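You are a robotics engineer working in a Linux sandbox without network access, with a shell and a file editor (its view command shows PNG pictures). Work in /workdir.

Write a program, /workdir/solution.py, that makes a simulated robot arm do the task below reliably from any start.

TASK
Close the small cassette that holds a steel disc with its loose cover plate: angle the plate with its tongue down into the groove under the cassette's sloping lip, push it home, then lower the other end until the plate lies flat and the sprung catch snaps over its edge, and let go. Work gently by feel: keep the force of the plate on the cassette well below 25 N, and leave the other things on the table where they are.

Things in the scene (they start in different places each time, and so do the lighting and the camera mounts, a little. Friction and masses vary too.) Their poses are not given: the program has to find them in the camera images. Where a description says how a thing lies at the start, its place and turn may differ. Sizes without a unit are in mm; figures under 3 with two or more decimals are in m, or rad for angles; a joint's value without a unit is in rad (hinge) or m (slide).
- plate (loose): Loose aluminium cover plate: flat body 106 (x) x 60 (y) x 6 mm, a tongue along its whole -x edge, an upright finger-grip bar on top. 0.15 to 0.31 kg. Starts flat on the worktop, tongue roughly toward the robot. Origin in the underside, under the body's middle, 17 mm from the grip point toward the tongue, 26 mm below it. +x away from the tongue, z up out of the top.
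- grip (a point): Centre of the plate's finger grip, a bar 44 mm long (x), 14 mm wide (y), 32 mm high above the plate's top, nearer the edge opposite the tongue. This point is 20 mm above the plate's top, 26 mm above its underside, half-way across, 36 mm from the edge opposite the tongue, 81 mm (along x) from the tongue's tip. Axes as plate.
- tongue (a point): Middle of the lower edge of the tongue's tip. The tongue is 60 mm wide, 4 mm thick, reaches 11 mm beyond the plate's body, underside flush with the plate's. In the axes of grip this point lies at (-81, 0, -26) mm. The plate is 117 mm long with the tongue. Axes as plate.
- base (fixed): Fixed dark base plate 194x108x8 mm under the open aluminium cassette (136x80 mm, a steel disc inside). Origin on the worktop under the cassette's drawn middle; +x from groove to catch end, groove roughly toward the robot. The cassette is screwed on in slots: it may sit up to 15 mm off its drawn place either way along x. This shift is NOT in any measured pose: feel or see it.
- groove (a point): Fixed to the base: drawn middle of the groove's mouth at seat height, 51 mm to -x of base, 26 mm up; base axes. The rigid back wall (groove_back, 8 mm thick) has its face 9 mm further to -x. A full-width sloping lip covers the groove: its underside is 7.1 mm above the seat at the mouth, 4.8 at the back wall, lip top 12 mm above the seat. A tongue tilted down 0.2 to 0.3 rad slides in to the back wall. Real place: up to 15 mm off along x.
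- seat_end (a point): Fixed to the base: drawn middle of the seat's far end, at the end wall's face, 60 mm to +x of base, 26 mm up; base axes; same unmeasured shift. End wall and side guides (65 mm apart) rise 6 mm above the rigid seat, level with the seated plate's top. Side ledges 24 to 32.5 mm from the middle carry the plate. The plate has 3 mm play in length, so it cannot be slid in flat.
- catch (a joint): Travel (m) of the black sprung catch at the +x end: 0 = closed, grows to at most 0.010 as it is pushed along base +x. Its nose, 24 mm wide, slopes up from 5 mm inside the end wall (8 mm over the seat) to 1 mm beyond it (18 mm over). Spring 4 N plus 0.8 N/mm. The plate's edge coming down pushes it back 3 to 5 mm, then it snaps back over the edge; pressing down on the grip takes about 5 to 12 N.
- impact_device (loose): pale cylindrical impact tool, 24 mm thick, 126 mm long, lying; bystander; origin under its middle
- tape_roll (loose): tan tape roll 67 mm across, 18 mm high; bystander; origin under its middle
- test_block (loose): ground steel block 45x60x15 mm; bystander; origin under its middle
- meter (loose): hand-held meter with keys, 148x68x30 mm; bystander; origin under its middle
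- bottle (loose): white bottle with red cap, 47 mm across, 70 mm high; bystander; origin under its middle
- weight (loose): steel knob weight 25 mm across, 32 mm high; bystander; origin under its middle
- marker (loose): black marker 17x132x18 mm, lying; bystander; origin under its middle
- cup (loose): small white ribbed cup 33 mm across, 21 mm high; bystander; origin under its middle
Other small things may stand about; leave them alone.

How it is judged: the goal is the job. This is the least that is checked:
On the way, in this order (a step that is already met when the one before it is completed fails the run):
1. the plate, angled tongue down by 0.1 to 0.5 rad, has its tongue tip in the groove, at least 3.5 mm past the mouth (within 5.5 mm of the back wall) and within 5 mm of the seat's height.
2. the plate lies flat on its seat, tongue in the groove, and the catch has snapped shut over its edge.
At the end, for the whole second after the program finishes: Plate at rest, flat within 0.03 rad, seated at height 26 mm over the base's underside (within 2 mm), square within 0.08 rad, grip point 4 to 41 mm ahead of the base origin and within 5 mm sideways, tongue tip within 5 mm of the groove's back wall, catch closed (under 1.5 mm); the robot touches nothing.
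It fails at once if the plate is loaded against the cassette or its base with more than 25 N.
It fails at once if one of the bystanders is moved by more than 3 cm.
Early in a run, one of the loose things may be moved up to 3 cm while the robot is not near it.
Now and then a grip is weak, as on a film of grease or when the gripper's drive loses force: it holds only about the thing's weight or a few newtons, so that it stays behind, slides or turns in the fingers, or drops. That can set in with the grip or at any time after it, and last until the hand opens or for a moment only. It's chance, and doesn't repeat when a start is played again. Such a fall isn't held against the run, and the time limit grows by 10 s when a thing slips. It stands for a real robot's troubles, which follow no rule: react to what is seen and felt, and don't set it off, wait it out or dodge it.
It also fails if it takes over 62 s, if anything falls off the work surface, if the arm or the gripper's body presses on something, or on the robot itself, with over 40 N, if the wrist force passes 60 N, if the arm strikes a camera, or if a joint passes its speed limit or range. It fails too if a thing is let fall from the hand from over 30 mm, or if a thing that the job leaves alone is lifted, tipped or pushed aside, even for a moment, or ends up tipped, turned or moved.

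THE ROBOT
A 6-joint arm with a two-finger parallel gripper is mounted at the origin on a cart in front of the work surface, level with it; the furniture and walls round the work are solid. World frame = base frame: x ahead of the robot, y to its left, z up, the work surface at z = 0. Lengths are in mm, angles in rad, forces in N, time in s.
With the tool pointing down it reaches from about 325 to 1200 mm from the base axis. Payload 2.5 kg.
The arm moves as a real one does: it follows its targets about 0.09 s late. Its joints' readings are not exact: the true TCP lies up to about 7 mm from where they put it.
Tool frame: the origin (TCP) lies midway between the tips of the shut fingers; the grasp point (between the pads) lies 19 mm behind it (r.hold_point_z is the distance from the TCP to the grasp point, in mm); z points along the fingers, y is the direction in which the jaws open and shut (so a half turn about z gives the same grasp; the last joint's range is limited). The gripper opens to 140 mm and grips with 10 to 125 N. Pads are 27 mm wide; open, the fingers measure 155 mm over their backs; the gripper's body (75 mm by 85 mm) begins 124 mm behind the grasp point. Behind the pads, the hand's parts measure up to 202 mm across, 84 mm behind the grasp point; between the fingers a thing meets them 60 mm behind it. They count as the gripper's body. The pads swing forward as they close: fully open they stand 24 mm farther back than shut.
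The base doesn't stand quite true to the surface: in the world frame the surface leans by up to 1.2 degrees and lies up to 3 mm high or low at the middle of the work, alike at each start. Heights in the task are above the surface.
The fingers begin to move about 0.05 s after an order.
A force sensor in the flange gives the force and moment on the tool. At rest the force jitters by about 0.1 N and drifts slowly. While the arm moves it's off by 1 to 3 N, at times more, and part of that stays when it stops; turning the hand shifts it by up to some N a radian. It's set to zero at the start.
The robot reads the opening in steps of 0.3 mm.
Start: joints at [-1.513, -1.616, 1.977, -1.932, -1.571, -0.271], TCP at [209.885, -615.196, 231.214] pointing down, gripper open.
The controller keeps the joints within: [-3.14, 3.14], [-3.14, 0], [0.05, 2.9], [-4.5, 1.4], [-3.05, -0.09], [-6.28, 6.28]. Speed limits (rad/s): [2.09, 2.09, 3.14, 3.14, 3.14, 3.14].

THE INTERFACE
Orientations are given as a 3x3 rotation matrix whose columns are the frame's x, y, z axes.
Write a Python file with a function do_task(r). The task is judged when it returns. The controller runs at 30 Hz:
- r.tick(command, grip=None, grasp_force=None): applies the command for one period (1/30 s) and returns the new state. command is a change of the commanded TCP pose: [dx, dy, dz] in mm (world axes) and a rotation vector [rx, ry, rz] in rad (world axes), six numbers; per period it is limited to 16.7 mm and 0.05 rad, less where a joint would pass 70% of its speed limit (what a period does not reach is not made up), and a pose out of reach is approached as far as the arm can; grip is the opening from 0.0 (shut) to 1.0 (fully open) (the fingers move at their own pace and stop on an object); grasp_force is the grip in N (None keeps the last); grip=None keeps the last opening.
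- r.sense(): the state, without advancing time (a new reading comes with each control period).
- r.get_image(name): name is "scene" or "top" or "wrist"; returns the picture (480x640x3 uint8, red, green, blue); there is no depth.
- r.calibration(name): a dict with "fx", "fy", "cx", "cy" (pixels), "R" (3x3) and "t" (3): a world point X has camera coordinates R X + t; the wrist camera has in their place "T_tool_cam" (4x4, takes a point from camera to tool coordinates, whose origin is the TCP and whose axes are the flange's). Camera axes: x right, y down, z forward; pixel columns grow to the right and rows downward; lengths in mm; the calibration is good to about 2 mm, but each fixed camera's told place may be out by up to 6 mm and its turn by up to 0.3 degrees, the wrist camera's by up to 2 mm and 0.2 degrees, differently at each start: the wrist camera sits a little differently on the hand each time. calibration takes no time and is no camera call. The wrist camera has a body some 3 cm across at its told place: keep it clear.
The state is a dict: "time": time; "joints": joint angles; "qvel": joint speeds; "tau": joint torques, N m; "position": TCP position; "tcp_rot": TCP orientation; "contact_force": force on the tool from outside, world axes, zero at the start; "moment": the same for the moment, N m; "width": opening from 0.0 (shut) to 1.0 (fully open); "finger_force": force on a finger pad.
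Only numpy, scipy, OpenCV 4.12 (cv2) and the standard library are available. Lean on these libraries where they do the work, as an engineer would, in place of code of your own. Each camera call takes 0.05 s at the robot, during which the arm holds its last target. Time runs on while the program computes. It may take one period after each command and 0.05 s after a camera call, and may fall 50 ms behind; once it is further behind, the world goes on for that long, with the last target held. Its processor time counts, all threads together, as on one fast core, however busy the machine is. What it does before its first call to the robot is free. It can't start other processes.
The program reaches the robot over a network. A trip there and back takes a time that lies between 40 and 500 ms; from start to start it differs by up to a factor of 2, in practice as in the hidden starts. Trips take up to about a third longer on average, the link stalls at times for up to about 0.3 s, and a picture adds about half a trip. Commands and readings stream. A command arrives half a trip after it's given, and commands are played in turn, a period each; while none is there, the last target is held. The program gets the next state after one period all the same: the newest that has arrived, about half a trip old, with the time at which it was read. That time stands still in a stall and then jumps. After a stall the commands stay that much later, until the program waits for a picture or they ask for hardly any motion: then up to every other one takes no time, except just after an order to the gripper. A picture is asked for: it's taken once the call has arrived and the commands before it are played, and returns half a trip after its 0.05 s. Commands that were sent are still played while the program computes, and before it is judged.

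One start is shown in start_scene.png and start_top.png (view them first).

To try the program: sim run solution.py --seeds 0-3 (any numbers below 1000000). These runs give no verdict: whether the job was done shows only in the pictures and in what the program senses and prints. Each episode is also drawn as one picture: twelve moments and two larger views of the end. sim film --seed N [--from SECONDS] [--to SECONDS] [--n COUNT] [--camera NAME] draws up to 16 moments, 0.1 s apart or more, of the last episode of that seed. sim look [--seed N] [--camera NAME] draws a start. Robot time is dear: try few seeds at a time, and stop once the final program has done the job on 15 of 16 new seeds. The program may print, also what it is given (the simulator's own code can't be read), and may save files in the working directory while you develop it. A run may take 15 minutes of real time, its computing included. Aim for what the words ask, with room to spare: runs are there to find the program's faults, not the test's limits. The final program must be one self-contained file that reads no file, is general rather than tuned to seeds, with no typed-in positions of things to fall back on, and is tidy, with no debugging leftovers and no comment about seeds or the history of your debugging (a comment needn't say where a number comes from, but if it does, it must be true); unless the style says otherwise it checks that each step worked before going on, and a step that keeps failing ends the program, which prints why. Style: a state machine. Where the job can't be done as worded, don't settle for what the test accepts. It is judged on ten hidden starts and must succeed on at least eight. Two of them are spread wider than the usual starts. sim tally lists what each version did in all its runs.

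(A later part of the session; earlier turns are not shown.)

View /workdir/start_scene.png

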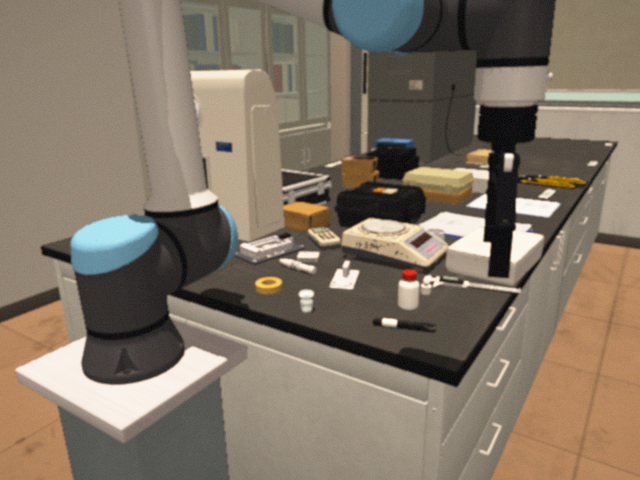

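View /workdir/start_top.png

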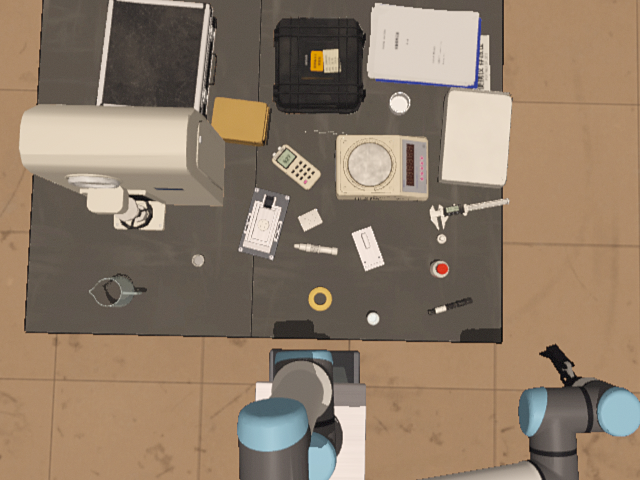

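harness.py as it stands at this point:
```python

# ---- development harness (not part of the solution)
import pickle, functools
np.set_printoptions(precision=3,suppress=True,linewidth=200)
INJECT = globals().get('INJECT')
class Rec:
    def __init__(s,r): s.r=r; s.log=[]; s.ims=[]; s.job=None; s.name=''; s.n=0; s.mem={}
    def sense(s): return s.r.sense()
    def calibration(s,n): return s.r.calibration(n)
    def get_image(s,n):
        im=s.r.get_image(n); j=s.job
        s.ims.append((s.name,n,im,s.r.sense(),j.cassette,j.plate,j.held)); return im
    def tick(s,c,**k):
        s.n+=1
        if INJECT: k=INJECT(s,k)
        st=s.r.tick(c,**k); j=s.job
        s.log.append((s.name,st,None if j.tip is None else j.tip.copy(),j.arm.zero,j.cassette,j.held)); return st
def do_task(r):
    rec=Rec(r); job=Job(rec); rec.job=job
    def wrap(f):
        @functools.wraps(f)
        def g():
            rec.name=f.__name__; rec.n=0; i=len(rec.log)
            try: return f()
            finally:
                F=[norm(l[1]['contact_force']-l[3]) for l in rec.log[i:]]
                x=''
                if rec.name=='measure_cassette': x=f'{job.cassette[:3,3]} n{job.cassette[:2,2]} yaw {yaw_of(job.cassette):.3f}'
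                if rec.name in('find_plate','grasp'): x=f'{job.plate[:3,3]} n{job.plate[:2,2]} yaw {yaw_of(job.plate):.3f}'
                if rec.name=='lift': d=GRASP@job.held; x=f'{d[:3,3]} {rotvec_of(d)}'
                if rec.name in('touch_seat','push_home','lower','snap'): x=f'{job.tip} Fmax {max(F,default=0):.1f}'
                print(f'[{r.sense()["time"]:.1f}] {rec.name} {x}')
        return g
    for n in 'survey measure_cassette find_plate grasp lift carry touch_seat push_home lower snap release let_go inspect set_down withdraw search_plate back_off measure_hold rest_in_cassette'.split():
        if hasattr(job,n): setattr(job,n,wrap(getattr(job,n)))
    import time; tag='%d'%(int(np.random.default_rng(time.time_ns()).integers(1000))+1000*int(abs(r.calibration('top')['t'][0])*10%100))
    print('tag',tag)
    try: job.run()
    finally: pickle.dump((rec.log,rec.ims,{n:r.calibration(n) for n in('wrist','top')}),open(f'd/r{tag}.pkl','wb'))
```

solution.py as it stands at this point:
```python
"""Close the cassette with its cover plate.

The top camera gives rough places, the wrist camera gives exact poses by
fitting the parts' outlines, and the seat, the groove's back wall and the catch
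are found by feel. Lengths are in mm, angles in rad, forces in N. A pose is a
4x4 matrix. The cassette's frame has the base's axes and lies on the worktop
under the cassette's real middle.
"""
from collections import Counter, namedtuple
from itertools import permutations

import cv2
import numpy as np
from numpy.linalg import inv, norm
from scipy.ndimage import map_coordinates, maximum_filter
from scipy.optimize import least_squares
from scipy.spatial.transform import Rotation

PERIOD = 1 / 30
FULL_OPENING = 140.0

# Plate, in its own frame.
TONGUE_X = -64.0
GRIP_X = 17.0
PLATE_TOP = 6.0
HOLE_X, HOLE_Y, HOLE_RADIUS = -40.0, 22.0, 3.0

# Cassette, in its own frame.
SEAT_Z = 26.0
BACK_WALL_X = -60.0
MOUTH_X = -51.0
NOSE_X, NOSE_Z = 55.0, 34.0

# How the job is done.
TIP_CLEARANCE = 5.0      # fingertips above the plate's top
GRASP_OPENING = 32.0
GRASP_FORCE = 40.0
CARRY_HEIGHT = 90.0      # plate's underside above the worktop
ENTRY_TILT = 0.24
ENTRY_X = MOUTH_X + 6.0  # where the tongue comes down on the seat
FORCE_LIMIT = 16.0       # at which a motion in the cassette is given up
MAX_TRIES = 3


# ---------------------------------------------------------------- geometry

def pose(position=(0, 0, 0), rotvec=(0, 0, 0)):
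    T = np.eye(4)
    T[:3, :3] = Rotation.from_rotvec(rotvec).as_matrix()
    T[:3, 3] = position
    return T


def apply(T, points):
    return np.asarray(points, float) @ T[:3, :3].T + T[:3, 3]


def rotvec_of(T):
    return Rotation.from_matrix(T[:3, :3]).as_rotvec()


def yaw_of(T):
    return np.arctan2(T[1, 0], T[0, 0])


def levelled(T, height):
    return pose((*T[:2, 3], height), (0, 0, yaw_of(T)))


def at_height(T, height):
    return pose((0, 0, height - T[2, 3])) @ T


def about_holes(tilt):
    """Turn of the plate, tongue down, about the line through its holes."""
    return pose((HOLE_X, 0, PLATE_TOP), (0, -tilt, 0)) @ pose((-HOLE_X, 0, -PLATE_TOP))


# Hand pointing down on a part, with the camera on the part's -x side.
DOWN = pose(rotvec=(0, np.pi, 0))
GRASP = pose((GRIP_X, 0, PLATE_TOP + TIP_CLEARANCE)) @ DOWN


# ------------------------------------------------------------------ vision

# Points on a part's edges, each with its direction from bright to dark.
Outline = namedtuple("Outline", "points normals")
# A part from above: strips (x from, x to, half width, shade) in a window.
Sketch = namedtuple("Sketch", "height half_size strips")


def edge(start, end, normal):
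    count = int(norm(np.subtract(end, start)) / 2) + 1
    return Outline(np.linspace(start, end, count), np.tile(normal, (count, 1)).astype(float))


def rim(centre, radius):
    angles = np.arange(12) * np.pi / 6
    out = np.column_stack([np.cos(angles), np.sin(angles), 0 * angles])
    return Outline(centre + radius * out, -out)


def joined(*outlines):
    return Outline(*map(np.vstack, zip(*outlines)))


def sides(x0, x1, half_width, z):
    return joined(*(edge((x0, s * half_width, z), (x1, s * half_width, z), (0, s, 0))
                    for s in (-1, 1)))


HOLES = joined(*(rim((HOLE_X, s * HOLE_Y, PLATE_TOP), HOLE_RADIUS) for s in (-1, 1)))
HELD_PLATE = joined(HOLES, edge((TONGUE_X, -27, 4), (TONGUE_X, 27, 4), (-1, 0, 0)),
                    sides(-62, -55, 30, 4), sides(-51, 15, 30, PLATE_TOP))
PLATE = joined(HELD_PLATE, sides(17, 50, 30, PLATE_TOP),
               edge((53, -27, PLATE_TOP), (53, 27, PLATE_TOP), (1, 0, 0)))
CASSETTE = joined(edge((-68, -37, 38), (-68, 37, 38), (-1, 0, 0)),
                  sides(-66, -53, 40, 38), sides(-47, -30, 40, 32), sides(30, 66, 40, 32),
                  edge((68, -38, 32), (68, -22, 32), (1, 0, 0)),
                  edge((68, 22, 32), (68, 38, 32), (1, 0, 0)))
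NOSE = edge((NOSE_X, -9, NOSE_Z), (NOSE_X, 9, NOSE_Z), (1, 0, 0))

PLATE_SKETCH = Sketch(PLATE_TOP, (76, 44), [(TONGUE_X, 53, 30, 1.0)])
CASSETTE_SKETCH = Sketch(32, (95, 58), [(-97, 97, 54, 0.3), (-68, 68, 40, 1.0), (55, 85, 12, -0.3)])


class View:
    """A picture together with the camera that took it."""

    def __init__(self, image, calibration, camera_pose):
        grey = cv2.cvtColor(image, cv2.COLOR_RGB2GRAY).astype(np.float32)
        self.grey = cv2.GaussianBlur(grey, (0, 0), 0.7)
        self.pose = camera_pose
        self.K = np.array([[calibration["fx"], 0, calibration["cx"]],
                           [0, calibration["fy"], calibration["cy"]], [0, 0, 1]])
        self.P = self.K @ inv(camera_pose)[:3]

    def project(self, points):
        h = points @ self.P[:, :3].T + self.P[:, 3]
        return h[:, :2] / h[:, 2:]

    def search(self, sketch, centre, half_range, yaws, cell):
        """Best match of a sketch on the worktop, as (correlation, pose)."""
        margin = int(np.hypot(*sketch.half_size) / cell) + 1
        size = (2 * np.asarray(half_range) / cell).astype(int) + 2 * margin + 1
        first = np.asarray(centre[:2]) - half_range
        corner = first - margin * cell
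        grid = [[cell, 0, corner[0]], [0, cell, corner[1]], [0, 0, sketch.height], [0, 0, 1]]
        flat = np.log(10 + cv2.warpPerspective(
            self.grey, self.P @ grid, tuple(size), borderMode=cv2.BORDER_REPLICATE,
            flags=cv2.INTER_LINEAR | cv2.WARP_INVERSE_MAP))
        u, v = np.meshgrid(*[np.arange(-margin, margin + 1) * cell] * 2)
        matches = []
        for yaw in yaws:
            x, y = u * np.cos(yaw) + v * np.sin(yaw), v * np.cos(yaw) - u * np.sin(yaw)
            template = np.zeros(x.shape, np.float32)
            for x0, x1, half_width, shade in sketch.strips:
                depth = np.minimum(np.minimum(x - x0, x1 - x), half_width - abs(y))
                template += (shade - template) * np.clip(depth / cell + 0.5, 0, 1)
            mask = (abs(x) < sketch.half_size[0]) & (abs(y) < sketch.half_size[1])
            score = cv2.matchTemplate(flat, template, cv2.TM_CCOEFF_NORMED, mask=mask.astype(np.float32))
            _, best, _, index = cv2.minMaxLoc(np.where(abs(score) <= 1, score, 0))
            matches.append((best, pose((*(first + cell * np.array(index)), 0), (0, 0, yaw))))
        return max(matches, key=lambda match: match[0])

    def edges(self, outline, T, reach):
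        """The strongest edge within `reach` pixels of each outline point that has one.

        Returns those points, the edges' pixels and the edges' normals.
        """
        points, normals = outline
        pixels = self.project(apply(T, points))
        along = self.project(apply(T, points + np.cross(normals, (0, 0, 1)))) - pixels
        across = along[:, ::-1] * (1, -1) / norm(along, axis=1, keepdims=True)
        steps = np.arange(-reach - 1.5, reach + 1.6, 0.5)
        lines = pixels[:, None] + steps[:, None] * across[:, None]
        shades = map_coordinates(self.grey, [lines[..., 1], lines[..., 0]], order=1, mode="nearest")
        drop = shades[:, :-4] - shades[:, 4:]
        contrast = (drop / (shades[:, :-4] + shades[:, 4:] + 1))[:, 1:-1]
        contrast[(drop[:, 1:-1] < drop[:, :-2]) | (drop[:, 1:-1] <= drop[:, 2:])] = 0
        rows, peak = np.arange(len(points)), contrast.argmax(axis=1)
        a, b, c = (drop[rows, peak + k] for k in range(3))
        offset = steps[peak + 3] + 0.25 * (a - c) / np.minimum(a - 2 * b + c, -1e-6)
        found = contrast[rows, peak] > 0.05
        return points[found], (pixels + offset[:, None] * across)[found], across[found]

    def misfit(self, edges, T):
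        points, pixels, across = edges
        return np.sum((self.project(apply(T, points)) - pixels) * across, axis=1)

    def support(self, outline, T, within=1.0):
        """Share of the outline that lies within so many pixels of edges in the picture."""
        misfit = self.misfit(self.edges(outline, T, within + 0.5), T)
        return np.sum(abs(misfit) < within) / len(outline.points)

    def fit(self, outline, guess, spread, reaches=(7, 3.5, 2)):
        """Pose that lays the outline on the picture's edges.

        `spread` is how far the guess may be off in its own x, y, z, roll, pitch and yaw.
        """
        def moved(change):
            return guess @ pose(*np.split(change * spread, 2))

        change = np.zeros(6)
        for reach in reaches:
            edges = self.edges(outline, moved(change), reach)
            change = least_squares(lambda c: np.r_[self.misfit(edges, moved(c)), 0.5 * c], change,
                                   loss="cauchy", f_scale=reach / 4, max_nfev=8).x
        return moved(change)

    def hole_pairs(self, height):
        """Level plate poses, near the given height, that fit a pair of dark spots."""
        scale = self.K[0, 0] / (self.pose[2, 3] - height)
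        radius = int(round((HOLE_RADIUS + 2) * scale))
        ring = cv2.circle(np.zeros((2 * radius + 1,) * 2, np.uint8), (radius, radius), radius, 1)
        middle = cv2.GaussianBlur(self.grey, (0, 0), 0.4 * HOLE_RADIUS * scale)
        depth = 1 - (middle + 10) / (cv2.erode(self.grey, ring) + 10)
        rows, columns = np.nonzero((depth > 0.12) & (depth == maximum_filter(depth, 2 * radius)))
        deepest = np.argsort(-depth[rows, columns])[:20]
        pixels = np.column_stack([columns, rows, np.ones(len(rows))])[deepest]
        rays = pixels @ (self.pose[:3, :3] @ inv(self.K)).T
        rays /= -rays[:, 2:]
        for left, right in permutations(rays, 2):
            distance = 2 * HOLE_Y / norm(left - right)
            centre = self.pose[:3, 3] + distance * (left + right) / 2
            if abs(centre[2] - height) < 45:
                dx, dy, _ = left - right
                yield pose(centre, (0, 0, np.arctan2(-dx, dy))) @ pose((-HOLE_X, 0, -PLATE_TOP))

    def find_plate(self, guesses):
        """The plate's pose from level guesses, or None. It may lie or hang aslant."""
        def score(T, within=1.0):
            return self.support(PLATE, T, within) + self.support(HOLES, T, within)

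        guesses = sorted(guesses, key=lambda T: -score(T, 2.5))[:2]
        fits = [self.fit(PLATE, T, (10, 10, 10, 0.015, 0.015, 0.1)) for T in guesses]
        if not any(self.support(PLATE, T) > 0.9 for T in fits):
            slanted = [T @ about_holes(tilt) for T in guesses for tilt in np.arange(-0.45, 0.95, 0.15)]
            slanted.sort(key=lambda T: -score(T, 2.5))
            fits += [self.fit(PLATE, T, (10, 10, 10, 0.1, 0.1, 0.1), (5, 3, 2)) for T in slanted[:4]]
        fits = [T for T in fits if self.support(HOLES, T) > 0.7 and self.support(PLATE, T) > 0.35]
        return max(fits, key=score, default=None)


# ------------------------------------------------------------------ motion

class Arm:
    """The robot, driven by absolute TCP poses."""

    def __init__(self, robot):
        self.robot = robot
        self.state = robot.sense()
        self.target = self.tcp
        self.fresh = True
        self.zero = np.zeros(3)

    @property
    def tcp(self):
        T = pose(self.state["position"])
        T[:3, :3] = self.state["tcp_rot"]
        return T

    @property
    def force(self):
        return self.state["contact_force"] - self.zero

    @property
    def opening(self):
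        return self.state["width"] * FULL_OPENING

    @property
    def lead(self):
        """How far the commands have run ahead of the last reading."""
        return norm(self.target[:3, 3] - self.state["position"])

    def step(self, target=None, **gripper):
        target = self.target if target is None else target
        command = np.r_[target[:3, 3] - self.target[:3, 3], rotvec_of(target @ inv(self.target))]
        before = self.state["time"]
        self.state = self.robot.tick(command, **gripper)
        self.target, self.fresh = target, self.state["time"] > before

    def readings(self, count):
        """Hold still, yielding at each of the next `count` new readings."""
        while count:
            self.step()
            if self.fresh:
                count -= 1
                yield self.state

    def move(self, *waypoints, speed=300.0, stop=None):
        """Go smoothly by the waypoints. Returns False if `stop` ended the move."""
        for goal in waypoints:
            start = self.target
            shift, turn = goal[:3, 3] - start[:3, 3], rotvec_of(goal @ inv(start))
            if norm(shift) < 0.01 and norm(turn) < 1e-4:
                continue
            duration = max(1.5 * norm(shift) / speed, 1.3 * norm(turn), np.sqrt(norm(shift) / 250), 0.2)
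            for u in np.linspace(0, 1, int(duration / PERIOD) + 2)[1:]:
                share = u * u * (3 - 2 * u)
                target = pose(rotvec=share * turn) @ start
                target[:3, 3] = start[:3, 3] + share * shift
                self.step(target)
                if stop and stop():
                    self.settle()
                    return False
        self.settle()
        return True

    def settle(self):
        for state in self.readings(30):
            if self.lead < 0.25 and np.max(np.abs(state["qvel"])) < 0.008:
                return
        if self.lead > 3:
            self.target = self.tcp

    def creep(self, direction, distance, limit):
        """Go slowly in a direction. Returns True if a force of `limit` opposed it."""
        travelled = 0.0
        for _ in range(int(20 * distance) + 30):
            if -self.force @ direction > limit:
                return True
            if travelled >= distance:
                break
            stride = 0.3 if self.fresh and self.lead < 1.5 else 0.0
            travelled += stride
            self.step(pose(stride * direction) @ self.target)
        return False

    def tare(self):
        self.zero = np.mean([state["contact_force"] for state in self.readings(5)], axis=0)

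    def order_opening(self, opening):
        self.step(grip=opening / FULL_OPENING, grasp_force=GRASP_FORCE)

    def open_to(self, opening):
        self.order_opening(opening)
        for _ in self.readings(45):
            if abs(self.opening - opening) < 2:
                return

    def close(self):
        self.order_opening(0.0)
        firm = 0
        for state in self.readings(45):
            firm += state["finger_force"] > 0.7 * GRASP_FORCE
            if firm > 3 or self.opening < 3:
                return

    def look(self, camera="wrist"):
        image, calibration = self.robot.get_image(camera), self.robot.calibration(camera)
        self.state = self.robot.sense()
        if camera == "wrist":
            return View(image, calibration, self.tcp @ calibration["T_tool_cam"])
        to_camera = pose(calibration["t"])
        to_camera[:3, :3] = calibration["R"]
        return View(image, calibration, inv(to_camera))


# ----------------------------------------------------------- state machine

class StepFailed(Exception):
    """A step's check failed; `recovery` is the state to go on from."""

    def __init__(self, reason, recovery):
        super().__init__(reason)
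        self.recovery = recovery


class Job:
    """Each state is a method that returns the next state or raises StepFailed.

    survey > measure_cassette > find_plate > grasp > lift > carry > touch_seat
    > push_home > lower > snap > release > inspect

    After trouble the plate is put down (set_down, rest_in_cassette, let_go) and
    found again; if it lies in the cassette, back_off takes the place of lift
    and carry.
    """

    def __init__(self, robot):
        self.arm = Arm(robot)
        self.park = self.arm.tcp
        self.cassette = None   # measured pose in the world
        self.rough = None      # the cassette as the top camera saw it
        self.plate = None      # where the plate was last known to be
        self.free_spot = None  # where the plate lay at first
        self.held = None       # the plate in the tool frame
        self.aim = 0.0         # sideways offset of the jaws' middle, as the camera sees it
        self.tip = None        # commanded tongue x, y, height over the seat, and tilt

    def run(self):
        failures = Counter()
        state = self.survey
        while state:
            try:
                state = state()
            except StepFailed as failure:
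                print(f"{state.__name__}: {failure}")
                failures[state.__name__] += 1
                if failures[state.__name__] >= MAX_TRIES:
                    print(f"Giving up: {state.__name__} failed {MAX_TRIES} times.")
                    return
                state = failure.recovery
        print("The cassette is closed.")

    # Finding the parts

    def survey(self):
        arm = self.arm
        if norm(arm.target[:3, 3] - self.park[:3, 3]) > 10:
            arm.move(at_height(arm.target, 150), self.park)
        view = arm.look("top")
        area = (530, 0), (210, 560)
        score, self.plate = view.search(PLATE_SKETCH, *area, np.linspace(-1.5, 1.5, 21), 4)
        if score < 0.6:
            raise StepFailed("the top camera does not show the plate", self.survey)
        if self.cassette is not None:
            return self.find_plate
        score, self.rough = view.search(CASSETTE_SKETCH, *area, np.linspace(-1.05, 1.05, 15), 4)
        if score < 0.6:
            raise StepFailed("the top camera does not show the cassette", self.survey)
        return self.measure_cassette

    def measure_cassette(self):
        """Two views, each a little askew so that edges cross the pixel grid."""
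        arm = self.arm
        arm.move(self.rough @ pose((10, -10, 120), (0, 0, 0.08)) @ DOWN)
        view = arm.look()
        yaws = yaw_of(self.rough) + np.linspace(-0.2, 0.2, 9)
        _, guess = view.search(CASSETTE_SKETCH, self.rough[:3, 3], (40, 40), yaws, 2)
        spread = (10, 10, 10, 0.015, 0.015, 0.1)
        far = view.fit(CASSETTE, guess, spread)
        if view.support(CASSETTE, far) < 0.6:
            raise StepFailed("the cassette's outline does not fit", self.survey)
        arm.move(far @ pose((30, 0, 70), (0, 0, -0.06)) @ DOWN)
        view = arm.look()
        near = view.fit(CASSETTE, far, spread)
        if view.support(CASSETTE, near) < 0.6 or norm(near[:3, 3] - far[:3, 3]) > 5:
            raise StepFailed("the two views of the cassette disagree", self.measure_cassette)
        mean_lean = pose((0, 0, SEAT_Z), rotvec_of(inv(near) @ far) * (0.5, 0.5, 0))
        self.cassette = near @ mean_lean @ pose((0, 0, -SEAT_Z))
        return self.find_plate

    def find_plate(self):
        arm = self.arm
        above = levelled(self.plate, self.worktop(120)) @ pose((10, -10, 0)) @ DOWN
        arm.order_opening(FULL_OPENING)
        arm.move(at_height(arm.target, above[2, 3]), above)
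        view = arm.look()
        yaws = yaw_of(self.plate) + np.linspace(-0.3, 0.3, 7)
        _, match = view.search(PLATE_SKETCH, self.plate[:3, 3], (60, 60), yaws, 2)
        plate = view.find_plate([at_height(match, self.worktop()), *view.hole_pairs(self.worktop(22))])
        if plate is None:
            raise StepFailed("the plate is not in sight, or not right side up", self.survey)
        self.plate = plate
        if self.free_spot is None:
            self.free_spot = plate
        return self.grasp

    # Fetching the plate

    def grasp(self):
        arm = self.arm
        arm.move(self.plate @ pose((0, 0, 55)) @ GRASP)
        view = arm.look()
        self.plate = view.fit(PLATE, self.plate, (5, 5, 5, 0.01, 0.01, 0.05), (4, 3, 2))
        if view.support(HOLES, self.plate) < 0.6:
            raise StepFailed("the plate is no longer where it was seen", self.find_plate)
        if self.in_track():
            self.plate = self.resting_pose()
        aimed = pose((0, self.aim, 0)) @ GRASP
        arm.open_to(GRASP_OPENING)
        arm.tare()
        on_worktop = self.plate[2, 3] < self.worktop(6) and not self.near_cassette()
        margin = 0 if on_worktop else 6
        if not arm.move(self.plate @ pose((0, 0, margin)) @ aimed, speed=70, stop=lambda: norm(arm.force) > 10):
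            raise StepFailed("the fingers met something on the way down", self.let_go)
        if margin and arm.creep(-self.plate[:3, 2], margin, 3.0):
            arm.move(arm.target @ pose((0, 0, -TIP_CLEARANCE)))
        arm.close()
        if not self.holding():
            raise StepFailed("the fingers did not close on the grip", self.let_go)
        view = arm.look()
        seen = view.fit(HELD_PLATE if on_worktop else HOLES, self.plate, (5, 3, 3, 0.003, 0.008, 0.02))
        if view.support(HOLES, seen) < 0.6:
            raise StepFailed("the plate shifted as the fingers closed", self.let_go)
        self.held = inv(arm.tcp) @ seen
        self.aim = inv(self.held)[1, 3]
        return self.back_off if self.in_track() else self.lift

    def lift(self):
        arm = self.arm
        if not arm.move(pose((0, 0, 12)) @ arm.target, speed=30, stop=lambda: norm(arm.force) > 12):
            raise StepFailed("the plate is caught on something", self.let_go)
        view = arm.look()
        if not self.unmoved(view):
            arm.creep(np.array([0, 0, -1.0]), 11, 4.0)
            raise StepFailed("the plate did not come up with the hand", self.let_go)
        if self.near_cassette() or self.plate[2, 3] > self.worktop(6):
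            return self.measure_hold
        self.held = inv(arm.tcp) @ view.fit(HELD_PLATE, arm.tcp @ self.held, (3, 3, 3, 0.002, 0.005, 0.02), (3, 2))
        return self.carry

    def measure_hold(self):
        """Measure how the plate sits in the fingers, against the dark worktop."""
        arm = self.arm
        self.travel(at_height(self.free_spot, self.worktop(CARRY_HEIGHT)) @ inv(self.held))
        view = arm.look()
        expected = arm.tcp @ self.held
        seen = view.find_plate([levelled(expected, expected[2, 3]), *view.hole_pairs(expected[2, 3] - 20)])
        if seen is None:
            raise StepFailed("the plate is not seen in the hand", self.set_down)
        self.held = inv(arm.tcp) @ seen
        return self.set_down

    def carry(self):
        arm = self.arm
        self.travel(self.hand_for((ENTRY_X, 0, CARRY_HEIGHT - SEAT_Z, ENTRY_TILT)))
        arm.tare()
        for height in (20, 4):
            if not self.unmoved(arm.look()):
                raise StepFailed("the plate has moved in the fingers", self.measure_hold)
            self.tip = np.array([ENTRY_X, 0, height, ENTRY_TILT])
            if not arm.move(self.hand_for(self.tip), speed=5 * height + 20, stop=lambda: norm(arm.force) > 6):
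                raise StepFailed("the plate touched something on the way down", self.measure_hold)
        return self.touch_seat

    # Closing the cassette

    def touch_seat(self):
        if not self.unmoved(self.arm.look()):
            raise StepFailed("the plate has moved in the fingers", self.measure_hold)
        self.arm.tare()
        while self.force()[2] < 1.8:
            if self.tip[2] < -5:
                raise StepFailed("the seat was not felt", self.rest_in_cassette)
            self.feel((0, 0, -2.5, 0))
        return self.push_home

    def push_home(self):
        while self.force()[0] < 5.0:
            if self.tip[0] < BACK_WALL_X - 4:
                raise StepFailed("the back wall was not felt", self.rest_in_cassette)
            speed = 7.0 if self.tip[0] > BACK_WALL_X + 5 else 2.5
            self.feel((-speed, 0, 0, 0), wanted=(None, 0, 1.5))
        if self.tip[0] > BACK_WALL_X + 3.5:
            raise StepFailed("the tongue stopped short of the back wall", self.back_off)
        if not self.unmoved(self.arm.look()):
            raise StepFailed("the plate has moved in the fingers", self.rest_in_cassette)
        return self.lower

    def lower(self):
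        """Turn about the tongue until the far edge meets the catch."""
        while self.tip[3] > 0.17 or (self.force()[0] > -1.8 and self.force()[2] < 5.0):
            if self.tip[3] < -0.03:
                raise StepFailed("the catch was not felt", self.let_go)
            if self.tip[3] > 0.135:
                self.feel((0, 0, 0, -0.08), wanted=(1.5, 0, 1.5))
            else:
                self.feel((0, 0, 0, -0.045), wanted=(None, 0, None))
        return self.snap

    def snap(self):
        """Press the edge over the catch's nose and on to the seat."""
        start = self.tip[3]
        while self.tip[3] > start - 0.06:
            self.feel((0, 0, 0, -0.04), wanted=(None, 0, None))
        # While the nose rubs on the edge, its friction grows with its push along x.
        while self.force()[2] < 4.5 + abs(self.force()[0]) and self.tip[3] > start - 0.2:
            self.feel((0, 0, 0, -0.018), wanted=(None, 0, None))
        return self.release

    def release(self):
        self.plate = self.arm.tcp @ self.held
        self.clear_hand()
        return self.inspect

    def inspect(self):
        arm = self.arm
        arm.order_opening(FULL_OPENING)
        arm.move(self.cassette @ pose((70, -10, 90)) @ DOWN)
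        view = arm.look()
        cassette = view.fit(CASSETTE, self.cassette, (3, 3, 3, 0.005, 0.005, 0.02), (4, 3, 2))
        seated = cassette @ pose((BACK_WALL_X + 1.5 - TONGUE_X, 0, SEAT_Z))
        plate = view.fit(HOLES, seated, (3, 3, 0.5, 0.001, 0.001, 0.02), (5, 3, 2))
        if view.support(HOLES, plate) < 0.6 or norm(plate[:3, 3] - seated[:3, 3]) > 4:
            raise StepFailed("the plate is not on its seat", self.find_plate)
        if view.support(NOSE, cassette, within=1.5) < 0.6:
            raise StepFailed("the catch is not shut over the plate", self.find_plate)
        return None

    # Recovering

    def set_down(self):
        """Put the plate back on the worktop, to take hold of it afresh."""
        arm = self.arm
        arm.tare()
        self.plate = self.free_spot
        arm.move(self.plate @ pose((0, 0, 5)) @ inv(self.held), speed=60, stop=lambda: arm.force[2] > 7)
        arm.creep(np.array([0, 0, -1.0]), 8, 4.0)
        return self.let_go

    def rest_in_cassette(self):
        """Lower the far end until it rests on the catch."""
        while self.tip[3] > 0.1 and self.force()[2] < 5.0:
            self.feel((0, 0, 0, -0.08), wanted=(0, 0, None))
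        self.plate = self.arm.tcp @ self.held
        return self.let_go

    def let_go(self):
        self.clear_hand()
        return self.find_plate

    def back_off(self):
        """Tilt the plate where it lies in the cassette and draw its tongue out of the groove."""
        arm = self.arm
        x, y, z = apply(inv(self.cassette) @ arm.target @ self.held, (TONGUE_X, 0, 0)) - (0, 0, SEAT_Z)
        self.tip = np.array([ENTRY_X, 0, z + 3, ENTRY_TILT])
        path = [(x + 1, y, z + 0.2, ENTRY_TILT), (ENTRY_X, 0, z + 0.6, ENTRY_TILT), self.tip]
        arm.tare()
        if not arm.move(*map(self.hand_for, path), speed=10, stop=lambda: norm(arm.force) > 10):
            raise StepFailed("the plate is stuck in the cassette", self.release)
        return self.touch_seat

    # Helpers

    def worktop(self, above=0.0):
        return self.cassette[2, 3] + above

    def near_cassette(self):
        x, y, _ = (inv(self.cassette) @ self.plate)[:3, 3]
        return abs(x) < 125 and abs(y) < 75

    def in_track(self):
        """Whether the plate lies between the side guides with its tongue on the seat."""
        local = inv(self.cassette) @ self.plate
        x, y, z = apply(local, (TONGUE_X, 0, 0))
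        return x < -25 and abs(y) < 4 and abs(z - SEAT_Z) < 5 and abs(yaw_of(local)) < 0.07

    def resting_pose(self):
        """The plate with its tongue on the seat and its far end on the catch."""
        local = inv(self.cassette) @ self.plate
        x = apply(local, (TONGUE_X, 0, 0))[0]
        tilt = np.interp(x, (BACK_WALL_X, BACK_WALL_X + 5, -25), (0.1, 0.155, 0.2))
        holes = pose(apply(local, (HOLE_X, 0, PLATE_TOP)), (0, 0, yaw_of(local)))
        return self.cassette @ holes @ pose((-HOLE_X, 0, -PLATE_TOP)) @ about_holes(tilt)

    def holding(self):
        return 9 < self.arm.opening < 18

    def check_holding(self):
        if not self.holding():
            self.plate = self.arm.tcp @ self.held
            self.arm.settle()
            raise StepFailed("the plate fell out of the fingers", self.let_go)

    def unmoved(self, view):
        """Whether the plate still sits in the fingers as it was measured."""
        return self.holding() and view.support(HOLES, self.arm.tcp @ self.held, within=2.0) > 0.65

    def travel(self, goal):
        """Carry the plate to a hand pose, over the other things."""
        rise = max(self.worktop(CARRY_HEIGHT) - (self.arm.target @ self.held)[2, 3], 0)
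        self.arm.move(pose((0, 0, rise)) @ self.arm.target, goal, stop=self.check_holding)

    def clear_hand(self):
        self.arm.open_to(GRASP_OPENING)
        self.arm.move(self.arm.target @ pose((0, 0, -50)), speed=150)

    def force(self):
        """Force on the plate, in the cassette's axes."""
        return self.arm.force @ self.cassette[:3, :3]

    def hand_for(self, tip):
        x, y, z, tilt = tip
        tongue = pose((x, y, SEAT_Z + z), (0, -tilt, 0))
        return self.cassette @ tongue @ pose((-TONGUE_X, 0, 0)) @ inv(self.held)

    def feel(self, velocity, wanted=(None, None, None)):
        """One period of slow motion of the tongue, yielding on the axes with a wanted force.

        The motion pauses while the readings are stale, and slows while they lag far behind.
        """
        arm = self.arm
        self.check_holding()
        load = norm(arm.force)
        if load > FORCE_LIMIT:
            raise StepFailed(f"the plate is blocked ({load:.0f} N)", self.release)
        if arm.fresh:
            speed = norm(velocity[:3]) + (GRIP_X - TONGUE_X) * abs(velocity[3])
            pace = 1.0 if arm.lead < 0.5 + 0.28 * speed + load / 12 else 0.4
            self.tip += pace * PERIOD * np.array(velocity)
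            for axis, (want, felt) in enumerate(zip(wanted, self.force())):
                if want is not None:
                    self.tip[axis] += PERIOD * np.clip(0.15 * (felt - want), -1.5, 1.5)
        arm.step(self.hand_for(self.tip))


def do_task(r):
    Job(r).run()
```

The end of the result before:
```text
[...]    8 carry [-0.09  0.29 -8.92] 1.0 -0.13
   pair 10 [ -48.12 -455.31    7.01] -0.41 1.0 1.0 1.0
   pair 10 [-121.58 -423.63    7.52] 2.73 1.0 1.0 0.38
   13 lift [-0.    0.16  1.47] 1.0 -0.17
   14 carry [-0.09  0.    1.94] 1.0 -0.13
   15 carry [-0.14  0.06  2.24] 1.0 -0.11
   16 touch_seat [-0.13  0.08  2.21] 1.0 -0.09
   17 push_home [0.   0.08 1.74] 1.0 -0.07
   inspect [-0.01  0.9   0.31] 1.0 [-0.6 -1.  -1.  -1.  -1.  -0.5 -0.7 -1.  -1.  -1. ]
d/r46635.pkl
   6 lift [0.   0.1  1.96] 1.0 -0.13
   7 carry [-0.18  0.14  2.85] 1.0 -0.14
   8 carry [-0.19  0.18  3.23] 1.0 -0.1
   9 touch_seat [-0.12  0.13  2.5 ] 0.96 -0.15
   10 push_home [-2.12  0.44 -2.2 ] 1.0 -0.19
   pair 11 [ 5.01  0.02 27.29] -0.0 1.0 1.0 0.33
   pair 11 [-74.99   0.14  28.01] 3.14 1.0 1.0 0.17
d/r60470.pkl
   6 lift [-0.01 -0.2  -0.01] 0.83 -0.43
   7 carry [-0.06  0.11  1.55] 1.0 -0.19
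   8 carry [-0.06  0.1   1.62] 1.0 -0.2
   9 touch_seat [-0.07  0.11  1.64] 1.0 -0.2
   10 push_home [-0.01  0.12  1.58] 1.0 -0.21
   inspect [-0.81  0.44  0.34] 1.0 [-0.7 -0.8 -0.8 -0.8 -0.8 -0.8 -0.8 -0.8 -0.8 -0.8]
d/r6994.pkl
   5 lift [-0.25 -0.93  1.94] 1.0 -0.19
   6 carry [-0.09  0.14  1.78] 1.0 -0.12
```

```bash
cd /workdir; python3 - <<'E'
s=open('solution.py').read()
def rep(a,b):
    global s
    assert s.count(a)==1,(s.count(a),a)
    s=s.replace(a,b)
def between(a,b,new):
    global s
    i=s.index(a); j=s.index(b,i); s=s[:i]+new+s[j:]
rep("-40.0, 22.0, 3.0","-40.0, 22.2, 3.0")
rep('''GRASP = pose((GRIP_X, 0, PLATE_TOP + TIP_CLEARANCE)) @ DOWN
''','''GRASP = pose((GRIP_X, 0, PLATE_TOP + TIP_CLEARANCE)) @ DOWN
HOLE_MIDDLE = (HOLE_X, 0, PLATE_TOP)


def cassette_height(x, y):
    """Height of what a plate would rest on, at points in the cassette's frame."""
    y = np.abs(y)
    body = (np.abs(x) < 68) & (y < 40)
    return np.select(
        [(x > NOSE_X) & (x < 85) & (y < 12), body & (x < MOUTH_X), body & ((x > 60) | (y > 32.5)),
         body, (np.abs(x) < 97) & (y < 54)],
        [np.interp(x, (NOSE_X, 61), (NOSE_Z, 44)), 38, 32, SEAT_Z, 8], 0)
''')
rep("# Hand pointing down on a part","def lean_of(T):\n    return np.arccos(min(T[2, 2], 1.0))\n\n\n# Hand pointing down on a part")
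rep("HOLE_MIDDLE = (HOLE_X, 0, PLATE_TOP)\n","")
rep("22.2, 3.0\n","22.2, 3.0\nHOLE_MIDDLE = np.array([HOLE_X, 0, PLATE_TOP])\n")
between("def about_holes","def lean_of",'''def about_holes(tilt, roll=0.0):
    """Turn of the plate about the middle of its holes; a positive tilt is tongue down."""
    return pose(HOLE_MIDDLE, (roll, -tilt, 0)) @ pose(-HOLE_MIDDLE)


''')
between("    def hole_pairs","        scale = ",'''    def fit_holes(self, guess):
        """The plate's pose from its holes alone, keeping the guess's lean, or None."""
        T = self.fit(HOLES, guess, (5, 3, 10, 1e-4, 1e-4, 0.03), (4, 2.5, 1.5))
        return T if self.support(HOLES, T) > 0.7 else None

    def hole_pairs(self, height):
        """Level plate poses, near the given height, that fit a pair of dark spots."""
''')
rep('''                yield pose(centre, (0, 0, np.arctan2(-dx, dy))) @ pose((-HOLE_X, 0, -PLATE_TOP))
''','''                T = pose(centre, (0, 0, np.arctan2(-dx, dy))) @ pose(-HOLE_MIDDLE)
                if self.support(HOLES, T, within=2.0) > 0.7:
                    yield T
''')
between("    def find_plate(self, guesses)","\n\n# ------------------------------------------------------------------ motion",'''    def find_plate(self, guesses):
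        """The plate's pose against a dark ground, or None. It may lie or hang aslant."""
        def score(T, within=1.0):
            return self.support(PLATE, T, within) + self.support(HOLES, T, within) / 2

        guesses = sorted(guesses, key=lambda T: -score(T, 2.5))[:2]
        fits = [self.fit(PLATE, T, (10, 10, 10, 0.015, 0.015, 0.1)) for T in guesses]
        if not any(self.support(PLATE, T) > 0.9 for T in fits):
            slanted = [T @ about_holes(tilt, roll) for T in guesses
                       for tilt in np.arange(-0.45, 0.95, 0.15) for roll in (-0.3, 0, 0.3)]
            slanted.sort(key=lambda T: -score(T, 2.5))
            fits += [self.fit(PLATE, T, (10, 10, 10, 0.1, 0.1, 0.1), (5, 3, 2)) for T in slanted[:4]]
        fits = [T for T in fits if score(T) > 0.85]
        return max(fits, key=score, default=None)
''')
rep('''    def move(self, *waypoints, speed=300.0, stop=None):''','''    def move(self, *waypoints, speed=300.0, stop=None, settle=True):''')
rep('''                    return False
        self.settle()
''','''                    return False
        if settle:
            self.settle()
''')
rep('''    def tare(self):''','''    def relax(self):
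        """Give way to a force that has built up."""
        if norm(self.force) > 5:
            self.move(pose(self.force / 20) @ self.target)

    def tare(self):''')
rep('''        if score < 0.6:
            raise StepFailed("the top camera does not show the plate"''','''        if score < 0.75:
            raise StepFailed("the top camera does not show the plate"''')
rep('''        if score < 0.6:
            raise StepFailed("the top camera does not show the cassette"''','''        if score < 0.65:
            raise StepFailed("the top camera does not show the cassette"''')
rep('''        plate = view.find_plate([at_height(match, self.worktop()), *view.hole_pairs(self.worktop(22))])
''','''        plate = self.locate_plate(view, at_height(match, self.worktop()))
''')
rep('''    After trouble the plate is put down (set_down, rest_in_cassette, let_go) and
    found again; if it lies in the cassette, back_off takes the place of lift
    and carry.
''','''    After a slip the plate is put down (take_back, set_down, rest_in_cassette,
    let_go) and found again. If it then lies between the side guides, back_off
    takes the place of lift and carry; if it lies aslant, measure_hold follows lift.
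''')
between("    def grasp(self)","    # Closing the cassette",'''    def grasp(self):
        arm = self.arm
        arm.move(self.plate @ pose((0, 0, 55)) @ GRASP)
        plate = self.locate_plate(arm.look(), self.plate)
        if plate is None:
            raise StepFailed("the plate is no longer where it was seen", self.find_plate)
        self.plate = plate
        arm.open_to(GRASP_OPENING)
        arm.tare()
        by_feel = 0 if self.on_worktop(plate) else 7
        above = plate @ pose((0, self.aim, by_feel)) @ GRASP
        if not arm.move(above, speed=80, stop=lambda: norm(arm.force) > 10):
            raise StepFailed("the fingers met something on the way down", self.let_go)
        if by_feel and arm.creep(-plate[:3, 2], by_feel, 3.0):
            arm.move(arm.target @ pose((0, 0, -TIP_CLEARANCE)))
        arm.close()
        if not self.holding():
            raise StepFailed("the fingers did not close on the grip", self.let_go)
        arm.relax()
        seen = arm.look().fit_holes(plate)
        if seen is None:
            raise StepFailed("the plate shifted as the fingers closed", self.let_go)
        self.held = inv(arm.tcp) @ seen
        self.aim = inv(self.held)[1, 3]
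        return self.back_off if self.in_track(seen) else self.lift

    def lift(self):
        arm = self.arm
        if not arm.move(pose((0, 0, 12)) @ arm.target, speed=30, stop=lambda: arm.force[2] < -10):
            raise StepFailed("the plate is caught on something", self.let_go)
        view = arm.look()
        if not self.on_worktop(self.plate) and self.holding():
            return self.measure_hold
        if not self.unmoved(view):
            arm.creep(np.array([0, 0, -1.0]), 11, 4.0)
            raise StepFailed("the plate did not come up with the hand", self.let_go)
        seen = view.fit(HELD_PLATE, arm.tcp @ self.held, (3, 3, 3, 5e-4, 1e-3, 0.02), (3, 2))
        self.held = inv(arm.tcp) @ seen
        return self.carry

    def carry(self):
        arm = self.arm
        self.travel(self.hand_for((ENTRY_X, 0, CARRY_HEIGHT - SEAT_Z, ENTRY_TILT)))
        for height, speed in ((18, 120), (4, 35)):
            if not self.unmoved(arm.look()):
                raise StepFailed("the plate has moved in the fingers", self.take_back)
            arm.tare(2)
            self.tip = np.array([ENTRY_X, 0, height, ENTRY_TILT])
            if not arm.move(self.hand_for(self.tip), speed=speed, settle=False, stop=lambda: norm(arm.force) > 7):
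                raise StepFailed("the plate touched something on the way down", self.take_back)
        return self.touch_seat

''')
rep('''    def tare(self):
        self.zero = np.mean([state["contact_force"] for state in self.readings(5)], axis=0)''','''    def tare(self, count=5):
        self.zero = np.mean([state["contact_force"] for state in self.readings(count)], axis=0)''')
rep('''            raise StepFailed("the plate has moved in the fingers", self.measure_hold)
        self.arm.tare()''','''            raise StepFailed("the plate has moved in the fingers", self.take_back)
        self.arm.tare()''')
rep('''raise StepFailed("the catch was not felt", self.let_go)''','''raise StepFailed("the catch was not felt", self.release)''')
between("    def inspect(self)","    # Helpers",'''    def inspect(self):
        arm = self.arm
        arm.order_opening(FULL_OPENING)
        arm.move(self.cassette @ pose((70, -10, 90), (0, 0, 0.08)) @ DOWN)
        view = arm.look()
        cassette = view.fit(CASSETTE, self.cassette, (3, 3, 3, 0.005, 0.005, 0.02), (4, 3, 2))
        seated = cassette @ pose((BACK_WALL_X + 1.5 - TONGUE_X, 0, SEAT_Z))
        plate = view.fit_holes(seated)
        if plate is None or np.any(abs((inv(seated) @ plate)[:3, 3]) > (3, 4, 5)):
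            raise StepFailed("the plate is not on its seat", self.find_plate)
        nose = view.fit(NOSE, cassette, (5, 1e-4, 1e-4, 1e-6, 1e-6, 1e-6), (6, 3))
        if view.support(NOSE, nose) < 0.6 or (inv(cassette) @ nose)[0, 3] > 1.5:
            raise StepFailed("the catch is not shut over the plate", self.find_plate)
        return None

    # Recovering

    def measure_hold(self):
        """Measure, clear of the bright cassette, how a plate picked up aslant sits in the fingers."""
        away = self.free_spot[:3, 3] - self.cassette[:3, 3]
        beside = pose(away * min(140 / norm(away), 1)) @ self.cassette
        if not self.look_at_hold(beside):
            raise StepFailed("the plate is not seen in the hand", self.take_back)
        error = GRASP @ self.held
        if norm(error[:3, 3]) > 10 or lean_of(error) > 0.2:
            raise StepFailed("the plate sits badly in the fingers", self.take_back)
        return self.carry

    def take_back(self):
        """Bring a badly held plate back over the place it came from."""
        self.look_at_hold(self.free_spot)
        return self.set_down

    def set_down(self):
        arm = self.arm
        self.plate = self.free_spot
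        for height, speed in ((25, 150), (3, 30)):
            arm.tare(2)
            goal = self.plate @ pose((0, 0, height)) @ inv(self.held)
            if not arm.move(goal, speed=speed, stop=lambda: arm.force[2] > 6):
                break
        arm.creep(np.array([0, 0, -1.0]), 6, 4.0)
        return self.let_go

    def rest_in_cassette(self):
        """Lower the far end until it rests on the catch."""
        while self.tip[3] > 0.1 and self.force()[2] < 5.0:
            self.feel((0, 0, 0, -0.08), wanted=(0, 0, None))
        return self.release

    def let_go(self):
        self.clear_hand()
        return self.find_plate

    def back_off(self):
        """Tilt the plate where it lies in the cassette and draw its tongue out of the groove."""
        arm = self.arm
        local = inv(self.cassette) @ arm.target @ self.held
        x, _, z = apply(local, (TONGUE_X, 0, 0))
        start = np.arcsin(local[2, 0])
        self.tip = np.array([x, 0, z - SEAT_Z, start])
        arm.move(self.hand_for(self.tip), speed=8)
        while self.tip[3] < ENTRY_TILT:
            if self.force()[2] < -9:
                raise StepFailed("the plate's far end does not come up", self.release)
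            self.feel((0, 0, 0, 0.04 if self.tip[3] < start + 0.04 else 0.12), wanted=(0, 0, None))
        while self.tip[0] < ENTRY_X:
            self.feel((10, 0, 0.5, 0))
        self.tip = np.array([ENTRY_X, 0, self.tip[2] + 3, ENTRY_TILT])
        arm.move(self.hand_for(self.tip), speed=20)
        return self.touch_seat

''')
between("    def near_cassette","    def holding",'''    def on_worktop(self, plate):
        return lean_of(plate) < 0.06 and plate[2, 3] < self.worktop(9)

    def in_track(self, plate):
        """Whether the plate lies between the side guides with its tongue on the seat."""
        local = inv(self.cassette) @ plate
        x, y, z = apply(local, (TONGUE_X, 0, 0))
        return BACK_WALL_X - 3 < x < -25 and abs(y) < 4 and abs(z - SEAT_Z) < 5 and abs(yaw_of(local)) < 0.07

    def locate_plate(self, view, guess):
        """The loose plate's pose, or None. On the cassette only its holes stand out."""
        pairs = list(view.hole_pairs(self.worktop(22)))
        for pair in pairs:
            x, y, z = apply(inv(self.cassette) @ pair, HOLE_MIDDLE)
            if abs(x) < 75 and abs(y) < 40 and z > SEAT_Z - 5 and pair[:3, 0] @ self.plate[:3, 0] > 0.5:
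                plate = view.fit_holes(pair)
                if plate is not None:
                    return self.rested(plate)
        plate = view.find_plate([guess, *pairs])
        if plate is not None and self.on_worktop(plate):
            turn = yaw_of(inv(self.cassette) @ plate)
            plate[:3, :3] = (self.cassette @ pose(rotvec=(0, 0, turn)))[:3, :3]
        return plate

    def rested(self, plate):
        """A level plate pose, tilted about the holes until its heavy end rests on the cassette."""
        x, y = (axis.ravel() for axis in np.meshgrid(np.linspace(0, 53, 28), np.linspace(-27, 27, 19)))
        under = apply(inv(self.cassette) @ plate, np.column_stack([x, y, 0 * x]))
        rise = cassette_height(under[:, 0], under[:, 1]) - under[:, 2]
        return plate @ about_holes(np.max(np.arctan2(rise, x - HOLE_X)))

''')
between("    def unmoved","    def clear_hand",'''    def unmoved(self, view):
        """Whether the plate still sits in the fingers as it was measured."""
        expected = self.arm.tcp @ self.held
        seen = view.fit_holes(expected) if self.holding() else None
        if seen is None:
            return False
        shift = apply(inv(expected) @ seen, HOLE_MIDDLE) - HOLE_MIDDLE
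        return norm(shift[:2]) < 2 and abs(shift[2]) < 3.5

    def look_at_hold(self, spot):
        """Carry the plate over a spot and measure it there. Returns whether it was seen."""
        arm = self.arm
        self.travel(at_height(spot, self.worktop(CARRY_HEIGHT)) @ inv(self.held))
        view = arm.look()
        expected = arm.tcp @ self.held
        seen = view.find_plate([expected, *view.hole_pairs(expected[2, 3] - 15)])
        if seen is not None:
            self.held = inv(arm.tcp) @ seen
        return seen is not None

    def travel(self, goal):
        """Carry the plate to a hand pose, over the other things."""
        self.check_holding()
        rise = max(self.worktop(CARRY_HEIGHT) - (self.arm.target @ self.held)[2, 3], 0)
        self.arm.move(pose((0, 0, rise)) @ self.arm.target, goal, stop=self.check_holding, settle=False)

''')
open('solution.py','w').write(s)
h=open('harness.py').read().replace("back_off measure_hold","back_off take_back measure_hold")
h=h.replace("        s.n+=1\n","        s.n+=1\n        if s.log and s.log[-1][1]['time']>s.mem.get('dump',60.5): s.mem['dump']=s.mem.get('dump',60.5)+10; s.dump()\n")
h=h.replace("    try: job.run()\n    finally: pickle.dump(","    rec.dump=lambda: pickle.dump(").rstrip()+"\n    try: job.run()\n    finally: rec.dump()\n"
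open('harness.py','w').write(h)
E
cat > t5.py <<'E'
import pickle,glob,time
from solution import *
np.set_printoptions(precision=2,suppress=True,linewidth=200)
def tcp(s):
    T=np.eye(4);T[:3,:3]=s['tcp_rot'];T[:3,3]=s['position'];return T
import sys
for f in sys.argv[1:] or sorted(glob.glob('d/r*.pkl')):
    log,ims,cal=pickle.load(open(f,'rb')); print(f)
    for i,(st,cam,im,s,C,P,H) in enumerate(ims):
        if cam!='wrist': continue
        v=View(im,cal['wrist'],tcp(s)@cal['wrist']['T_tool_cam'])
        j=Job.__new__(Job); j.cassette=C; j.plate=P
        if st=='inspect':
            c=v.fit(CASSETTE,C,(3,3,3,.005,.005,.02),(4,3,2)); seated=c@pose((5.5,0,26)); X=v.fit_holes(seated)
            nose = v.fit(NOSE, c, (5, 1e-4, 1e-4, 1e-6, 1e-6, 1e-6), (6, 3))
            print('   inspect',None if X is None else (inv(seated)@X)[:3,3],(inv(c)@nose)[0,3].round(2),v.support(NOSE,nose))
        if st=='find_plate':
            t=time.process_time(); X=j.locate_plate(v,levelled(P,C[2,3]))
            if X is None: print('   none',i); continue
            print('   plate',i,(inv(C)@X)[:3,3],rotvec_of(inv(C)@X),j.on_worktop(X),j.in_track(X),round(time.process_time()-t,2))
E
python3 t5.py
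```

```text
d/r19747.pkl
   plate 3 [ 114.03 -269.34    0.04] [-0.  -0.   0.3] True False 0.04
   inspect [0.26 0.17 0.1 ] 0.65 1.0
d/r21076.pkl
   plate 3 [-134.95  374.6     2.57] [-0.  -0.  -0.3] True False 0.04
   inspect [0.16 0.08 1.  ] 0.98 1.0
d/r3726.pkl
   plate 3 [  86.26 -261.27   -0.74] [-0.   -0.   -0.29] True False 0.03
   plate 7 [ 17.78 -94.82   0.12] [ 0.   -0.    0.01] True False 0.03
   inspect [ 0.13  0.75 -0.56] 0.88 1.0
d/r42589.pkl
   plate 3 [ -48.5  -455.22    4.95] [-0.    0.   -0.41] True False 0.03
   plate 10 [ -48.09 -455.38    4.99] [-0.    0.   -0.41] True False 0.04
   inspect [-0.07  0.91 -0.16] 0.68 1.0
d/r46635.pkl
   plate 3 [-28.47 511.91   2.3 ] [-0.    0.    0.45] True False 0.03
   plate 11 [ 5.63 -0.09 31.12] [ 0.01 -0.15 -0.  ] False True 0.02
   none 13
   none 15
d/r60470.pkl
   plate 3 [ 76.93 292.13  -4.65] [-0.   0.  -0.6] True False 0.04
   inspect [-0.85  0.43 -0.06] 0.51 1.0
d/r6994.pkl
   plate 3 [180.95 420.05  -4.65] [-0.   -0.   -0.41] True False 0.03
```

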